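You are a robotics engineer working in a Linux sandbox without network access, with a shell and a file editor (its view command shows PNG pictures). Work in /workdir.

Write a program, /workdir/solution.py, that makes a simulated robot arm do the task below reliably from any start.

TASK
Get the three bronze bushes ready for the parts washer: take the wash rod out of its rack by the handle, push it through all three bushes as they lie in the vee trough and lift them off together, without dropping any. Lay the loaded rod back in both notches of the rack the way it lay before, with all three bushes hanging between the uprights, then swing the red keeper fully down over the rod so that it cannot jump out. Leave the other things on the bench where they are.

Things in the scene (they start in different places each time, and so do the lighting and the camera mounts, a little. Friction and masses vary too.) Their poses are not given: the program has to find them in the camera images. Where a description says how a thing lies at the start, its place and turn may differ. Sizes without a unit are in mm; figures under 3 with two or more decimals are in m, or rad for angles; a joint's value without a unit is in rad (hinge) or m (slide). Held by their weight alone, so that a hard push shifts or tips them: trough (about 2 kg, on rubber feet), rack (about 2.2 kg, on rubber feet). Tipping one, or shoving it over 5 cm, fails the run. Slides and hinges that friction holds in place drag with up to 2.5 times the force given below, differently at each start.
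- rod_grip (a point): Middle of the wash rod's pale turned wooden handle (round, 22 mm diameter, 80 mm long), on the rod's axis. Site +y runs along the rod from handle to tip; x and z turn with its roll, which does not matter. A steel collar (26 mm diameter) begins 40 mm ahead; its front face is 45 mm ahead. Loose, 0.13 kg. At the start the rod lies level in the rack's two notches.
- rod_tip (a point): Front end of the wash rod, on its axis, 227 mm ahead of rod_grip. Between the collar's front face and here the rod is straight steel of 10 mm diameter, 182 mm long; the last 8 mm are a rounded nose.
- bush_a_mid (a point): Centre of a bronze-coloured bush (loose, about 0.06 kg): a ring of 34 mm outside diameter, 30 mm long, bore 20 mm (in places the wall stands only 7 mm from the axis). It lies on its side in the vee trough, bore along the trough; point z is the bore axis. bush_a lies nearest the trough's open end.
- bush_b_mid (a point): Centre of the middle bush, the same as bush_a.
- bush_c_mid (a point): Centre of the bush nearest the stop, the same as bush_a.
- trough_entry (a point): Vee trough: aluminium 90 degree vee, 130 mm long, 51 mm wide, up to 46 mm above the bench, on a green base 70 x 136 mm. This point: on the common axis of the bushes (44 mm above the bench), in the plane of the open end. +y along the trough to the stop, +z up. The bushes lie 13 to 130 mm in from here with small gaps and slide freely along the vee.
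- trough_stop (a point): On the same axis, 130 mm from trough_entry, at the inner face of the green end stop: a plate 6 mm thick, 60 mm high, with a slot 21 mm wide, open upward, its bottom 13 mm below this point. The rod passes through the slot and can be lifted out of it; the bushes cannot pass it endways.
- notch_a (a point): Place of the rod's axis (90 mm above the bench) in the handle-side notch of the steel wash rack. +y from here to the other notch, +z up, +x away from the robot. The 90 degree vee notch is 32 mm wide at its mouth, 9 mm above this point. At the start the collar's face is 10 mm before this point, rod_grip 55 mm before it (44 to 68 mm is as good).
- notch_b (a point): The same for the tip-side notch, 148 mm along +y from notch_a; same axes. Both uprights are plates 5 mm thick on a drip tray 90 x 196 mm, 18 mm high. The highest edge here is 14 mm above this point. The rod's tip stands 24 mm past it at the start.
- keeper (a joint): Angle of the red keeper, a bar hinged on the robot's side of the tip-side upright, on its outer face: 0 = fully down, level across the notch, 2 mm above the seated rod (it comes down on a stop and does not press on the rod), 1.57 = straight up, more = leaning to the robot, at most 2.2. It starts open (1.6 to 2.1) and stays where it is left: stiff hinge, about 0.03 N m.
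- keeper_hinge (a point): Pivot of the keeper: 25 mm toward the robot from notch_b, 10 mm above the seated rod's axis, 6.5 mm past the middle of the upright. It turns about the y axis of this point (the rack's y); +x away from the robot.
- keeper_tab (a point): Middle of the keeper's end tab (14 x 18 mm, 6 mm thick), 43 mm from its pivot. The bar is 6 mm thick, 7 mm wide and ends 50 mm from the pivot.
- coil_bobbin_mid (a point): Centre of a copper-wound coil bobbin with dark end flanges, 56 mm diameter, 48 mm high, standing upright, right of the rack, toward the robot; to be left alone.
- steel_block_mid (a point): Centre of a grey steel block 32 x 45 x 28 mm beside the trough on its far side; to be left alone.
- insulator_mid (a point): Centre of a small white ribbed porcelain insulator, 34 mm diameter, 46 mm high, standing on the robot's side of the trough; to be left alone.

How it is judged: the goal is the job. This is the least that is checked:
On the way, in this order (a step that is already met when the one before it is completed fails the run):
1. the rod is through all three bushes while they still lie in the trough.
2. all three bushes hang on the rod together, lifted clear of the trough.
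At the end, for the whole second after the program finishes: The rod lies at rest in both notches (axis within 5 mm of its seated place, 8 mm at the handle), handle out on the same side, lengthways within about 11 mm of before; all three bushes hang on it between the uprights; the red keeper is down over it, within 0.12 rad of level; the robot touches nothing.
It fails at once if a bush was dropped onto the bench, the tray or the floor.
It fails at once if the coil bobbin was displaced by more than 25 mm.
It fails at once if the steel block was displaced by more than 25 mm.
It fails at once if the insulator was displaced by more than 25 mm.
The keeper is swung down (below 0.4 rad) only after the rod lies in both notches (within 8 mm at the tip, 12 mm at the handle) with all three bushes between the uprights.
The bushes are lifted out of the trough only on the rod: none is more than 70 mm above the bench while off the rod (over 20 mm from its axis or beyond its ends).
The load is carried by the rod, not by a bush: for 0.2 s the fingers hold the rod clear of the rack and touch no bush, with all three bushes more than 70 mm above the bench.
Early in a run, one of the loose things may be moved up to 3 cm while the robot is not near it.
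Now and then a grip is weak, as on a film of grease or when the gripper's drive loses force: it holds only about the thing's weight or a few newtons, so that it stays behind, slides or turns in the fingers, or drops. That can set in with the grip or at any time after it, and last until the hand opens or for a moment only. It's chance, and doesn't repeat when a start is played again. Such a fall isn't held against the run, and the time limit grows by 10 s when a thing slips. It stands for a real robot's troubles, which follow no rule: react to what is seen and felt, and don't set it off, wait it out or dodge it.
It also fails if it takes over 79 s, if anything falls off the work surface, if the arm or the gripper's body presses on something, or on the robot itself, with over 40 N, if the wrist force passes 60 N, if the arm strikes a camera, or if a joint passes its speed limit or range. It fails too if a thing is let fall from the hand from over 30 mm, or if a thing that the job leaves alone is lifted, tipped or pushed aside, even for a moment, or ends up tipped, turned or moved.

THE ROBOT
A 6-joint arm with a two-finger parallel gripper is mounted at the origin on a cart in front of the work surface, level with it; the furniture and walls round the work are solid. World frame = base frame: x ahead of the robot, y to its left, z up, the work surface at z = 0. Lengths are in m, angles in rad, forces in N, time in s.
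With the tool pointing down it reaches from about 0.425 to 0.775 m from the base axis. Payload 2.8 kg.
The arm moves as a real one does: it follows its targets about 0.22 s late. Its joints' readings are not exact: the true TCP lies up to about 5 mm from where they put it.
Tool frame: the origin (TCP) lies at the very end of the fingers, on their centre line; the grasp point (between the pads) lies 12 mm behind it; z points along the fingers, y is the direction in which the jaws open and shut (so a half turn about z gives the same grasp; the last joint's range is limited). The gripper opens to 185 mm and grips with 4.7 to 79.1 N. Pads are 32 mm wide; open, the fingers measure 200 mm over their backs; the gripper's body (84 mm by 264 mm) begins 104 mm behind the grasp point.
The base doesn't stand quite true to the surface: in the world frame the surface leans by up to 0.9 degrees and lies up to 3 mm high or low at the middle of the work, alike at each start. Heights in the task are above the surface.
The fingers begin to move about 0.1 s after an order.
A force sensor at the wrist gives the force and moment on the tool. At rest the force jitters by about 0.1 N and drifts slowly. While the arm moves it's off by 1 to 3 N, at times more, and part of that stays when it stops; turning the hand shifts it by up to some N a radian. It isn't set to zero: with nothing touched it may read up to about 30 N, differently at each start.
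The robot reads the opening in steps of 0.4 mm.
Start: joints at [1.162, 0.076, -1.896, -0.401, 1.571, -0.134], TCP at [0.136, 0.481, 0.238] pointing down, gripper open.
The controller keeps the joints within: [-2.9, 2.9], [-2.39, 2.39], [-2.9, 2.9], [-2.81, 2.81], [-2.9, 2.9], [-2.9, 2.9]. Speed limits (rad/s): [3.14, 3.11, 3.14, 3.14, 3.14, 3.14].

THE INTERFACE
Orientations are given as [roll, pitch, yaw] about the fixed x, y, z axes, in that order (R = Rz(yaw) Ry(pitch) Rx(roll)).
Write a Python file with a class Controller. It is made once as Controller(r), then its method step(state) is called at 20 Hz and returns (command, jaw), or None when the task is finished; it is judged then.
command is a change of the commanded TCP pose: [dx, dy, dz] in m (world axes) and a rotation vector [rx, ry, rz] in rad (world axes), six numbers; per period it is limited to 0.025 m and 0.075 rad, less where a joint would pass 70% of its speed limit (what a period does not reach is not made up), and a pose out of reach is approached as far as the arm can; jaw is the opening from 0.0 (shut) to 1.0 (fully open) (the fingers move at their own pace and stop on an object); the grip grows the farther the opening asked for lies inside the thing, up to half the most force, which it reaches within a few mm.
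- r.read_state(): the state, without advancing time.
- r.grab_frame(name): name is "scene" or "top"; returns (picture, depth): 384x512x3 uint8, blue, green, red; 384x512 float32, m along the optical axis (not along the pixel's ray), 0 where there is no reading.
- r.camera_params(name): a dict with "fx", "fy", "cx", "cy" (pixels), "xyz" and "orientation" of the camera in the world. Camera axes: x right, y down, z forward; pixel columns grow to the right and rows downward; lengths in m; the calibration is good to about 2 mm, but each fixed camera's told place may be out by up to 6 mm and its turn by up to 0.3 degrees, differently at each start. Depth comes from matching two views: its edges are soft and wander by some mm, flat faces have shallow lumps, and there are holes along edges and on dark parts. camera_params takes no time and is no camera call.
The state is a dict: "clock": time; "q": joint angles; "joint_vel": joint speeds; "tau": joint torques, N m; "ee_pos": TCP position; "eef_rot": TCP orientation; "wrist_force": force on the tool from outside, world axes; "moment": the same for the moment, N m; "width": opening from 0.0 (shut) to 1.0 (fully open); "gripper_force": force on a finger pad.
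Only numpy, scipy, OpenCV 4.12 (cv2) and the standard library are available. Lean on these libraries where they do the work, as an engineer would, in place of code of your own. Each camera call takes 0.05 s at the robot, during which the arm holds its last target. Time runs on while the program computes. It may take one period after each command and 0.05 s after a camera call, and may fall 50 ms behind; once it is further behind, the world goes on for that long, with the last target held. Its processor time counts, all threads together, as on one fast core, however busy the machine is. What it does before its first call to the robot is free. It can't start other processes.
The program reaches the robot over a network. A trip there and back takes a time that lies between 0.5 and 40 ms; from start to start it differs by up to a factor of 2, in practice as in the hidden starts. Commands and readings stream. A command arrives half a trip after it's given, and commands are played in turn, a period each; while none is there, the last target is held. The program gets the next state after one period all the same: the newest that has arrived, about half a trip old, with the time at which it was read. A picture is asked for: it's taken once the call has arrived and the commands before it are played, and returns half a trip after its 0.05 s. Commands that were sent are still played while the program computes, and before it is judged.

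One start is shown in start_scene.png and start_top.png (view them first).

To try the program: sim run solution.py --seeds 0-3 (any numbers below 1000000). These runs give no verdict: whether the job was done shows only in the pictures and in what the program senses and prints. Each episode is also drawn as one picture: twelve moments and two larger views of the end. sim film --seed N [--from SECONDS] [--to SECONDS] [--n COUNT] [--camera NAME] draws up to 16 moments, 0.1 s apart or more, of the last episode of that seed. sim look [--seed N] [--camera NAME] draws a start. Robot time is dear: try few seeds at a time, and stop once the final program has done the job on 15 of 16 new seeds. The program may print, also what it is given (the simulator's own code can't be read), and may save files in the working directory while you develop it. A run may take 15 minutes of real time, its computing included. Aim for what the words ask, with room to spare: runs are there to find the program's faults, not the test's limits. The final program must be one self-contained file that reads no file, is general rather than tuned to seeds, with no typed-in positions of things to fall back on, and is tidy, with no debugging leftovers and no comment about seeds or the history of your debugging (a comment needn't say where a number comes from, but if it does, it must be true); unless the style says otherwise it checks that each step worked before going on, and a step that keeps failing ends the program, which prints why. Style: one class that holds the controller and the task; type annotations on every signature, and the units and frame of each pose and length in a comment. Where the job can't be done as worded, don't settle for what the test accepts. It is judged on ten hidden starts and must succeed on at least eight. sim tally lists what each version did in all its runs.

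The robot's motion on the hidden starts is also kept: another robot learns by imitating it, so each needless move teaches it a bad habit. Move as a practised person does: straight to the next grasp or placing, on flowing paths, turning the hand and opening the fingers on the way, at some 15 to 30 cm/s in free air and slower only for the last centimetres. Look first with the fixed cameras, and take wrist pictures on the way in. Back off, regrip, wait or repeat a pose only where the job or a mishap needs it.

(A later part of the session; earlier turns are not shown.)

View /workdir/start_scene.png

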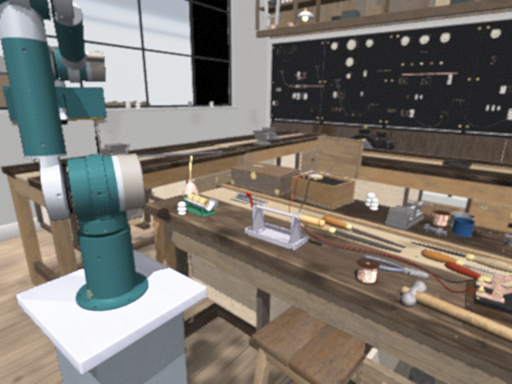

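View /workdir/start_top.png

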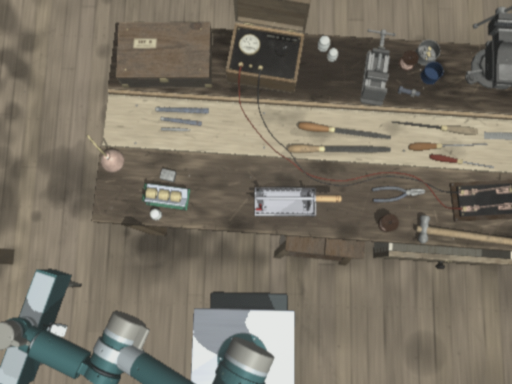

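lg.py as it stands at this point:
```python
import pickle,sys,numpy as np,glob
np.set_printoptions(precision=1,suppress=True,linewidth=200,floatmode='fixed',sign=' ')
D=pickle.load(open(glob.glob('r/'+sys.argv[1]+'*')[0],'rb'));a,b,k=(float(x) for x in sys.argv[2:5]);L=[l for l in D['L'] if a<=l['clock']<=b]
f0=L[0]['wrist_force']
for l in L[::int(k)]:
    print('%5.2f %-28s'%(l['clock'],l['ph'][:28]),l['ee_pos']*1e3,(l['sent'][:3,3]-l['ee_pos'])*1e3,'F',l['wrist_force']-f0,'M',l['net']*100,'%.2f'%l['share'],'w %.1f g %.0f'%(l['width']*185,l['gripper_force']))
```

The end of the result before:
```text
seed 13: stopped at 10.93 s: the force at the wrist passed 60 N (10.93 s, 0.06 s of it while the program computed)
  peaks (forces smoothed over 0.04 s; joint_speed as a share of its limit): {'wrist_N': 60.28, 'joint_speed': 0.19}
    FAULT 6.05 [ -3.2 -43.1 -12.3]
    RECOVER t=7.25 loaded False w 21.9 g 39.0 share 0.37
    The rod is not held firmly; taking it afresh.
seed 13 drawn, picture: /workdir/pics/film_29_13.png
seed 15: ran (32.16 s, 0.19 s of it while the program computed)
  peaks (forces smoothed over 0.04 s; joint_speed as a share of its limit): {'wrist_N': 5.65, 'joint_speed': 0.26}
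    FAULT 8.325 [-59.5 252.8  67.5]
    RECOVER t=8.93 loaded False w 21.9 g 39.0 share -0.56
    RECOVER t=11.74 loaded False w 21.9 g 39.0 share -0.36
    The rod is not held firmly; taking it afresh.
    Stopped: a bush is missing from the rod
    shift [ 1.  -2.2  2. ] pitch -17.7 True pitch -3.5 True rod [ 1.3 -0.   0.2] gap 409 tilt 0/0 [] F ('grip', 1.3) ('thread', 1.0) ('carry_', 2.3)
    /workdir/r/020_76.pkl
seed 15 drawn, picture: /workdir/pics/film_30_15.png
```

```bash
cd /workdir; sim film --seed 13 --from 6.2 --to 10.9 --n 12 --camera scene;  python3 lg.py 020 8 32 6
```

View /workdir/pics/film_30_15.png

```text
picture: /workdir/pics/part_3_13.png
 8.03 carry_to_trough/carry        [ 509.9 -143.0  174.3] [-18.1  72.4 -19.2] F [ 0.0  0.0  0.0] M [ 0.9 -9.3  0.5] 0.86 w 21.5 g 40
 8.32 carry_to_trough/carry        [494.7 -67.4 155.7] [-16.8  46.8 -47.0] F [-1.1 -0.1 -1.4] M [  1.1 -10.9   0.2] 1.00 w 21.5 g 40
 8.62 carry_to_trough/carry        [482.5 -20.8 111.1] [-12.7  20.9 -51.5] F [-0.0  0.3 -0.2] M [ 2.2 -8.7 -0.1] 0.80 w 21.9 g 39
 8.93 carry_to_trough/carry        [474.5  -0.0  63.3] [ -3.5   3.0 -14.6] F [-0.0 -1.1 -0.0] M [ 0.8  6.3  1.8] -0.57 w 21.9 g 39
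 9.22 recover/recover/wait         [ 471.7    4.1   48.5] [-0.7 -1.1  0.2] F [ 0.2 -1.0 -0.1] M [ 3.7  4.5 -1.9] -0.40 w 21.9 g 39
 9.59 recover/recover/level_rod/mo [ 471.7    4.3   49.9] [-0.6 -0.5  1.3] F [ 0.1 -0.5 -1.0] M [ 1.3 -2.7  1.9] 0.40 w 21.9 g 39
 9.89 recover/recover/level_rod/mo [ 472.2    5.2   53.0] [-0.7  0.7  4.3] F [ 0.7 -0.8 -0.3] M [ 1.2 -5.3  1.6] 1.04 w 21.9 g 39
10.19 recover/recover/level_rod/mo [ 472.4    5.9   58.3] [-0.8  0.7  1.0] F [ 0.4 -1.5 -0.2] M [ 1.7 -9.6  2.0] 1.57 w 21.9 g 39
10.49 recover/recover/level_rod/wa [ 472.1    6.8   60.1] [-0.5 -0.2 -0.0] F [ 0.1 -0.7  0.2] M [ 2.9 -8.9  2.7] 1.50 w 21.9 g 39
10.79 carry_to_trough/carry        [ 469.3    8.0   62.0] [ 2.3 -1.4 19.5] F [ 0.4 -1.1 -0.4] M [ 3.2 -7.6  2.6] 1.38 w 21.9 g 39
11.09 carry_to_trough/carry        [ 469.6    7.9   84.3] [ 9.0 -1.4 37.3] F [-0.4 -1.0 -0.6] M [ 2.7 -2.3  3.0] 0.90 w 21.9 g 39
11.39 carry_to_trough/carry        [ 478.4    5.2  121.8] [ 2.2  2.5  5.4] F [ 0.8 -1.7  0.9] M [ 5.1 -0.1  2.5] 0.69 w 21.9 g 39
11.69 carry_to_trough/carry        [ 482.9    6.9  126.4] [-10.5   2.2 -47.7] F [ 1.0 -1.5  3.1] M [ 3.1  2.8  2.2] 0.43 w 21.9 g 39
11.99 recover/recover/wait         [ 475.6    9.4   96.7] [ 1.8 -1.2  3.3] F [-0.3 -1.5  0.7] M [  0.8  16.5   3.3] -0.82 w 21.9 g 39
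12.29 recover/recover/set_down/mov [ 477.1    8.6  100.3] [-0.4 -4.2  6.9] F [-0.0 -1.2  0.0] M [ 5.7 -3.3  2.0] 0.91 w 21.9 g 39
12.59 recover/recover/set_down/mov [ 476.4    3.0  110.4] [ -1.7 -10.2  18.7] F [-0.0 -0.9  0.0] M [ 2.6 -4.6  1.7] 0.80 w 21.9 g 39
12.89 recover/recover/set_down/mov [475.1  -7.5 131.9] [ -2.4 -11.1  19.0] F [ 0.3 -1.2 -0.6] M [ 2.0 -2.7  1.9] 0.39 w 21.9 g 39
13.19 recover/recover/set_down/mov [473.1 -18.7 153.6] [-1.8 -7.2 11.2] F [ 0.0 -1.4  0.2] M [ 2.1 -4.5  1.4] 0.42 w 21.9 g 39
13.49 recover/recover/set_down/mov [472.4 -24.7 164.0] [ -1.0  -1.3 -23.2] F [ 0.2 -0.6  0.2] M [-0.8 -4.1  1.4] 0.39 w 21.9 g 39
13.79 recover/recover/set_down/mov [474.0 -26.0 141.6] [ -2.7   0.1 -36.8] F [ 0.2 -1.3  0.5] M [ 1.0  2.7  1.0] -0.24 w 21.9 g 39
14.09 recover/recover/set_down/mov [474.2 -26.1 105.9] [ -2.8   0.2 -37.1] F [-0.1 -1.0  0.0] M [ 1.6  4.4  0.7] -0.39 w 21.9 g 39
14.39 recover/recover/set_down/mov [474.4 -26.2  69.7] [ -3.0   0.2 -36.9] F [ 1.0 -0.6  0.2] M [ 1.4  5.1  0.9] -0.46 w 21.9 g 39
14.69 recover/recover/set_down/mov [474.0 -26.1  34.0] [ -2.7   0.2 -17.7] F [ 0.5 -0.9  0.0] M [ 0.9  5.2  1.0] -0.46 w 21.9 g 39
14.99 recover/recover/set_down/low [472.9 -25.9  17.9] [ -1.6  -0.1 -10.6] F [ 0.7 -1.2  0.3] M [ 0.3  5.8  1.7] -0.52 w 21.9 g 39
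15.29 recover/recover/set_down/low [471.9 -25.5   7.7] [-0.5 -0.5 -5.7] F [ 0.5 -1.3  0.2] M [-1.4  4.2  2.1] -0.37 w 21.9 g 39
15.59 recover/recover/set_opening  [472.2 -25.7   3.8] [-0.9 -0.3 -1.7] F [-0.8 -1.8  6.3] M [ 20.1 -16.6  -0.8] 1.52 w 21.9 g 39
15.89 recover/recover/wait         [471.9 -25.6   3.2] [-0.6 -0.3 -1.2] F [ 0.4 -0.9  0.9] M [ 3.7 -0.1  1.0] 0.02 w 30.9 g 0
16.26 recover/recover/grip/set_ope [471.6 -25.5   2.9] [-0.1 -0.2 -1.4] F [ 0.3 -1.0  0.9] M [ 1.9  0.0  1.5] 0.01 w 44.1 g 0
16.56 recover/recover/grip/set_ope [471.0 -25.4   1.8] [ 0.5 -0.1 -0.8] F [ 0.2 -0.9  0.5] M [ 1.4  1.2 -0.5] -0.10 w 35.9 g 0
16.86 recover/recover/grip/set_ope [471.3 -25.1   1.6] [ 0.3 -0.4 -0.6] F [ 0.3 -1.2  0.7] M [-0.3 -1.9  0.4] 0.18 w 24.0 g 0
17.16 recover/recover/carry        [471.3 -25.1   1.6] [ 0.2 -0.4 13.1] F [ 0.2 -1.4  0.5] M [ 2.7 -6.7 -0.6] 0.62 w 21.5 g 40
17.46 recover/recover/carry        [469.6 -24.8  16.2] [ 2.0 -0.7 23.5] F [-0.2 -1.2 -0.8] M [ -2.9 -12.6   0.1] 1.16 w 21.5 g 40
17.76 recover/recover/carry        [470.5 -24.9  42.2] [ 1.1 -0.6 18.7] F [ 0.3 -1.1 -0.9] M [ -2.4 -12.8  -0.2] 1.17 w 21.5 g 40
18.06 recover/recover/wait         [472.1 -25.0  57.6] [-1.0 -0.2 -3.6] F [ 0.3 -0.8 -0.2] M [  4.5 -14.8   0.3] 1.36 w 21.5 g 40
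18.43 recover/recover/level_rod/mo [470.8 -24.5  54.6] [ 0.4 -0.3  5.5] F [ 0.5 -1.1 -0.7] M [ -1.1 -12.3   1.4] 1.20 w 21.5 g 40
18.73 recover/recover/level_rod/wa [470.8 -22.7  60.2] [ 0.5 -1.7  3.8] F [ 0.3 -1.2 -0.1] M [ -1.5 -13.8   0.8] 1.39 w 21.5 g 40
19.03 carry_to_trough/carry        [471.3 -23.9  64.4] [ 0.0 -0.5  2.7] F [ 0.0 -1.0 -0.6] M [ -2.0 -11.9   0.3] 1.22 w 21.5 g 40
19.33 carry_to_trough/carry        [470.8 -23.8  70.3] [ 0.4 -0.6 20.8] F [ 0.1 -0.4 -0.8] M [ -2.4 -12.7   0.2] 1.29 w 21.5 g 40
19.63 carry_to_trough/carry        [471.5 -24.0  95.8] [ 10.2   6.8  34.2] F [ 0.1 -0.8 -1.3] M [ -1.5 -11.9   0.9] 1.22 w 21.5 g 40
19.93 carry_to_trough/carry        [482.5 -16.5 129.1] [ -5.4  16.5 -24.0] F [ 0.6 -1.2  1.4] M [  0.2 -11.4   1.7] 1.17 w 21.5 g 40
20.23 carry_to_trough/carry        [480.3  -0.3 103.0] [-10.8   6.6 -52.5] F [ 0.8 -1.3 -0.0] M [ -1.1 -12.7   1.4] 1.28 w 21.5 g 40
20.53 carry_to_trough/carry        [ 472.4    6.0   52.4] [ -3.8   1.0 -20.6] F [ 0.1 -0.7 -1.1] M [ -0.2 -10.8   0.9] 1.11 w 21.5 g 40
20.83 carry_to_trough/wait         [ 470.2    7.1   35.3] [-1.5  0.7 -3.5] F [ 0.6 -0.9 -0.6] M [ -0.4 -11.6   1.6] 1.18 w 21.5 g 40
21.27 thread                       [ 468.9   10.3   32.5] [ 2.5 10.3 -1.0] F [ 0.3 -1.2 -0.2] M [ -0.3 -12.0   1.6] 1.23 w 21.5 g 40
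21.57 thread                       [ 470.6   21.8   31.9] [ 3.2 12.1 -0.5] F [ 0.6 -0.7 -0.4] M [ -1.2 -12.1   1.1] 1.23 w 21.5 g 40
21.87 thread                       [ 474.3   35.3   32.4] [ 1.8 11.9 -1.0] F [ 0.0 -0.8 -0.7] M [ -1.8 -12.0   0.8] 1.22 w 21.5 g 40
22.17 thread                       [ 476.6   48.7   32.2] [ 1.9 11.9 -0.9] F [ 0.1 -1.5 -0.5] M [ -0.3 -12.4   0.6] 1.27 w 21.5 g 40
22.47 thread                       [ 478.8   62.0   32.1] [ 1.9 11.8 -0.9] F [ 0.3 -0.7 -0.1] M [ -1.2 -11.6   1.3] 1.19 w 21.5 g 40
22.77 thread                       [ 481.1   75.4   32.0] [ 1.9 11.8 -0.8] F [ 0.1 -0.8 -0.6] M [ -1.0 -11.4   0.5] 1.17 w 21.5 g 40
23.07 thread                       [ 483.4   88.8   32.0] [ 1.9 11.7 -0.8] F [ 0.3 -0.5 -0.8] M [ -1.2 -11.6   0.8] 1.19 w 21.5 g 40
23.37 thread                       [ 485.8  102.2   31.9] [ 1.9 11.6 -0.8] F [ 0.2 -0.7 -1.0] M [ -2.0 -13.3   1.4] 1.34 w 21.5 g 40
23.67 thread                       [ 488.1  115.6   31.8] [ 2.0 11.5 -0.9] F [-0.0 -1.2 -0.6] M [ -0.8 -12.5   0.7] 1.27 w 21.5 g 40
23.97 thread                       [ 490.4  129.0   31.7] [ 2.7 16.3 -0.9] F [-0.0 -0.7 -0.4] M [ -1.4 -11.8   0.9] 1.21 w 21.5 g 40
24.27 thread                       [ 493.7  147.5   31.6] [ 3.0 18.5 -0.9] F [ 0.2 -1.1 -0.8] M [ -1.6 -12.0   0.4] 1.22 w 21.5 g 40
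24.57 thread                       [ 497.3  168.1   31.5] [ 3.1 18.5 -0.9] F [ 0.3 -0.6 -0.4] M [ -0.9 -11.9   0.9] 1.22 w 21.5 g 40
24.87 carry_to_rack/carry          [ 500.4  186.4   31.5] [ 0.4  2.9  9.2] F [ 0.8 -0.5 -0.7] M [ -0.1 -11.7   1.0] 0.41 w 21.5 g 40
25.17 carry_to_rack/carry          [ 499.7  189.0   41.8] [ 1.3 -0.8 24.8] F [ 0.1 -0.8 -2.5] M [  5.7 -35.5  -2.5] 1.16 w 21.5 g 40
25.47 carry_to_rack/carry          [ 500.9  186.1   69.3] [  5.1 -34.4  26.5] F [ 0.2  0.7 -2.0] M [ -0.6 -30.8   1.7] 1.01 w 21.5 g 40
25.77 carry_to_rack/carry          [ 506.1  150.5   98.4] [  6.7 -48.0  26.9] F [ 0.3 -1.0 -2.4] M [ -1.2 -30.7   1.4] 1.01 w 21.5 g 40
26.07 carry_to_rack/carry          [ 513.3  100.9  127.6] [  6.3 -54.8  21.5] F [ 0.1 -0.6 -1.9] M [ -0.8 -30.1   0.4] 0.99 w 21.5 g 40
26.37 carry_to_rack/carry          [ 520.2   43.9  150.4] [  5.3 -60.0  12.8] F [ 0.0 -1.2 -2.2] M [ -2.8 -30.8   0.9] 1.01 w 21.5 g 40
26.67 carry_to_rack/carry          [526.3 -18.1 164.3] [  4.4 -62.9   5.7] F [-0.1 -0.9 -2.5] M [ -1.2 -31.0   0.9] 1.01 w 21.5 g 40
26.97 carry_to_rack/carry          [532.3 -82.6 174.2] [  2.9 -64.1  -2.7] F [ 0.5 -0.3 -1.9] M [ -1.6 -30.5  -0.3] 1.00 w 21.5 g 40
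27.27 carry_to_rack/carry          [ 537.1 -147.6  175.6] [  2.0 -64.5  -3.5] F [-0.3 -0.3 -1.4] M [ -1.4 -29.5   0.3] 0.97 w 21.5 g 40
27.57 carry_to_rack/carry          [ 541.3 -212.6  176.6] [  0.4 -63.1  -2.3] F [ 0.1 -0.2 -2.7] M [ -1.5 -30.9   0.1] 1.01 w 21.5 g 40
27.87 carry_to_rack/carry          [ 543.8 -275.8  179.1] [ -3.3 -57.9   1.0] F [ 0.1 -1.7 -2.2] M [ -2.6 -31.5   0.4] 1.03 w 21.5 g 40
28.17 carry_to_rack/carry          [ 543.1 -332.7  182.9] [ -4.9 -30.6 -23.9] F [-0.2 -1.3 -1.1] M [ -1.6 -30.3  -0.5] 0.99 w 21.5 g 40
28.47 carry_to_rack/carry          [ 539.6 -360.8  159.6] [ -1.6  -5.0 -19.3] F [ 0.5 -2.1 -2.7] M [ -4.7 -33.1  -1.8] 1.08 w 21.5 g 40
28.77 carry_to_rack/wait           [ 538.5 -364.7  142.3] [-0.5 -1.1 -3.6] F [-0.3 -0.9 -2.3] M [ -4.6 -32.7  -0.2] 1.07 w 21.5 g 40
29.18 carry_to_rack/carry          [ 538.6 -365.7  138.6] [ -0.7  -0.1 -16.7] F [-0.2 -1.4 -1.1] M [ -2.3 -30.0   0.2] 0.98 w 21.5 g 40
29.48 carry_to_rack/carry          [ 538.0 -365.3  120.5] [ -0.1  -0.6 -18.4] F [ 0.2 -1.6 -1.7] M [ -2.6 -32.4   0.3] 1.06 w 21.5 g 40
29.78 carry_to_rack/lower/move     [ 538.0 -365.4  101.7] [ -0.1  -0.6 -13.3] F [-0.0 -1.0 -2.5] M [ -2.8 -30.6  -0.0] 1.00 w 21.5 g 40
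30.08 carry_to_rack/lower/move     [ 538.1 -365.6   88.3] [-0.3 -0.4 -9.5] F [ 0.1 -0.9 -2.4] M [ -2.9 -31.3   0.1] 1.03 w 21.5 g 40
30.38 carry_to_rack/lower/wait     [ 538.2 -365.6   80.4] [-0.3 -0.3 -1.7] F [ 0.2 -0.6 -0.4] M [-24.8 -19.5   3.5] 0.65 w 21.5 g 40
30.68 release/set_opening          [ 538.3 -365.8   80.1] [-0.5 -0.2 -1.4] F [-0.2 -1.0  1.0] M [-2.9  4.2 -0.6] -0.08 w 28.0 g 0
```

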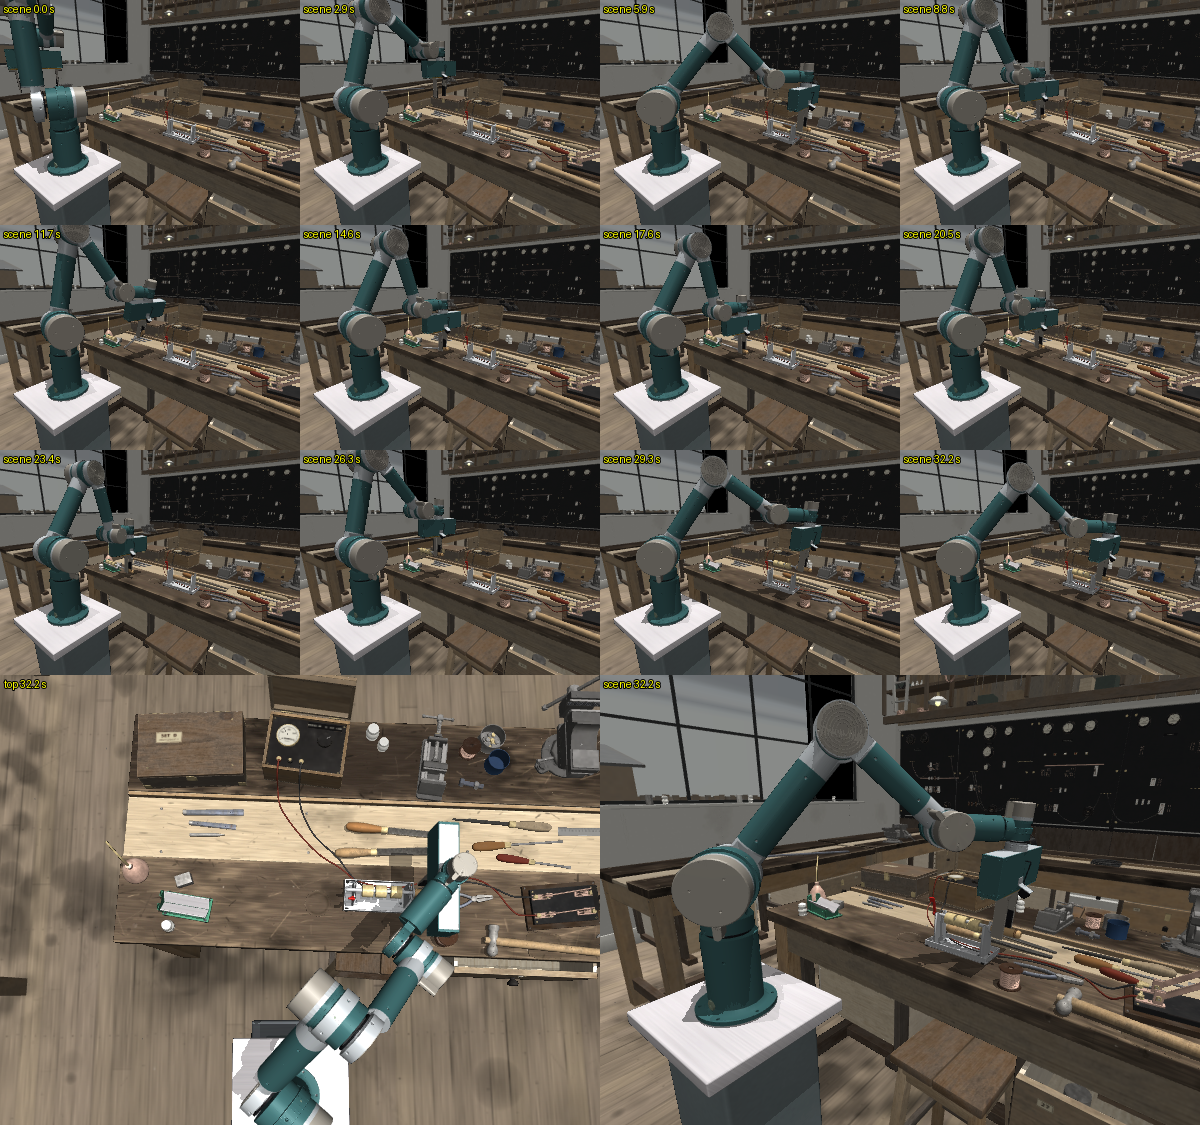

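```bash
cd /workdir; python3 - <<'E'
import pickle,glob,numpy as np,cv2,solution as S
np.set_printoptions(precision=2,suppress=True,linewidth=220)
for k in('020','016'):
    D=pickle.load(open(glob.glob('r/%s*'%k)[0],'rb'));c=object.__new__(S.Controller);v=[v for v in D['V'] if 'release' in v['ph']][0]
    y=np.arange(-.005,.19,.005);p=c._place(D['rack'],np.stack(np.broadcast_arrays([[-.005],[0.],[.005]],y,.012),-1));B,G,R=(c._sample(v,ch,p).mean(0) for ch in v['colour']);print((G-B)/R,(R-B)/R,R.round(),sep='\n')
a=cv2.imread('pics/part_3_13.png');print(a.shape)
h,w=a.shape[0]//3,a.shape[1]//4
t=[cv2.resize(np.clip(a[i*h+int(.36*h):i*h+int(.72*h),j*w+int(.45*w):j*w+int(.82*w)]*1.6,0,255).astype('u1'),(460,340),interpolation=cv2.INTER_CUBIC) for i in range(3) for j in range(4)]
cv2.imwrite('t.png',np.vstack([np.hstack(t[i:i+4]) for i in(0,4,8)]))
E
```

View /workdir/t.png

```text
[ 0.    0.01  0.   -0.    0.    0.08  0.18  0.19  0.19  0.19  0.18  0.15  0.01  0.03  0.14  0.16  0.16  0.17  0.18  0.17  0.05  0.11  0.16  0.16  0.17  0.18  0.18  0.04 -0.01 -0.   -0.01 -0.   -0.   -0.   -0.01 -0.01
  0.01  0.07  0.11]
[ 0.01  0.01  0.    0.    0.01  0.13  0.27  0.27  0.25  0.23  0.23  0.2   0.04  0.06  0.19  0.2   0.2   0.22  0.23  0.22  0.07  0.14  0.2   0.2   0.21  0.23  0.22  0.07  0.    0.    0.    0.01  0.01  0.    0.   -0.
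  0.02  0.16  0.22]
[ 93.  99. 102.  98. 102. 123. 137. 136. 164. 193. 192. 163. 149. 161. 192. 196. 196. 197. 195. 170. 161. 192. 196. 195. 196. 195. 184. 163. 185. 180. 167. 146. 145. 161. 164. 161. 127.  76.  78.]
[-0.04 -0.04 -0.04 -0.04  0.03  0.19  0.21  0.21  0.21  0.2   0.19  0.02  0.01  0.16  0.2   0.2   0.2   0.21  0.21  0.04 -0.01  0.13  0.19  0.2   0.2   0.2   0.21  0.02 -0.05 -0.04 -0.05 -0.04 -0.05 -0.04 -0.04 -0.04
 -0.04 -0.03  0.09]
[-0.06 -0.06 -0.06 -0.06  0.03  0.25  0.28  0.28  0.28  0.29  0.28  0.04  0.01  0.18  0.21  0.21  0.23  0.24  0.24  0.04 -0.03  0.14  0.21  0.21  0.22  0.23  0.25  0.02 -0.07 -0.07 -0.08 -0.07 -0.08 -0.07 -0.07 -0.05
 -0.07 -0.05  0.21]
[127. 142. 141. 138. 147. 183. 191. 191. 190. 186. 176. 134. 151. 191. 204. 204. 205. 203. 194. 154. 184. 199. 204. 204. 205. 203. 194. 165. 190. 192. 172. 157. 154. 172. 187. 182. 168. 137.  87.]
(675, 1200, 3)
```

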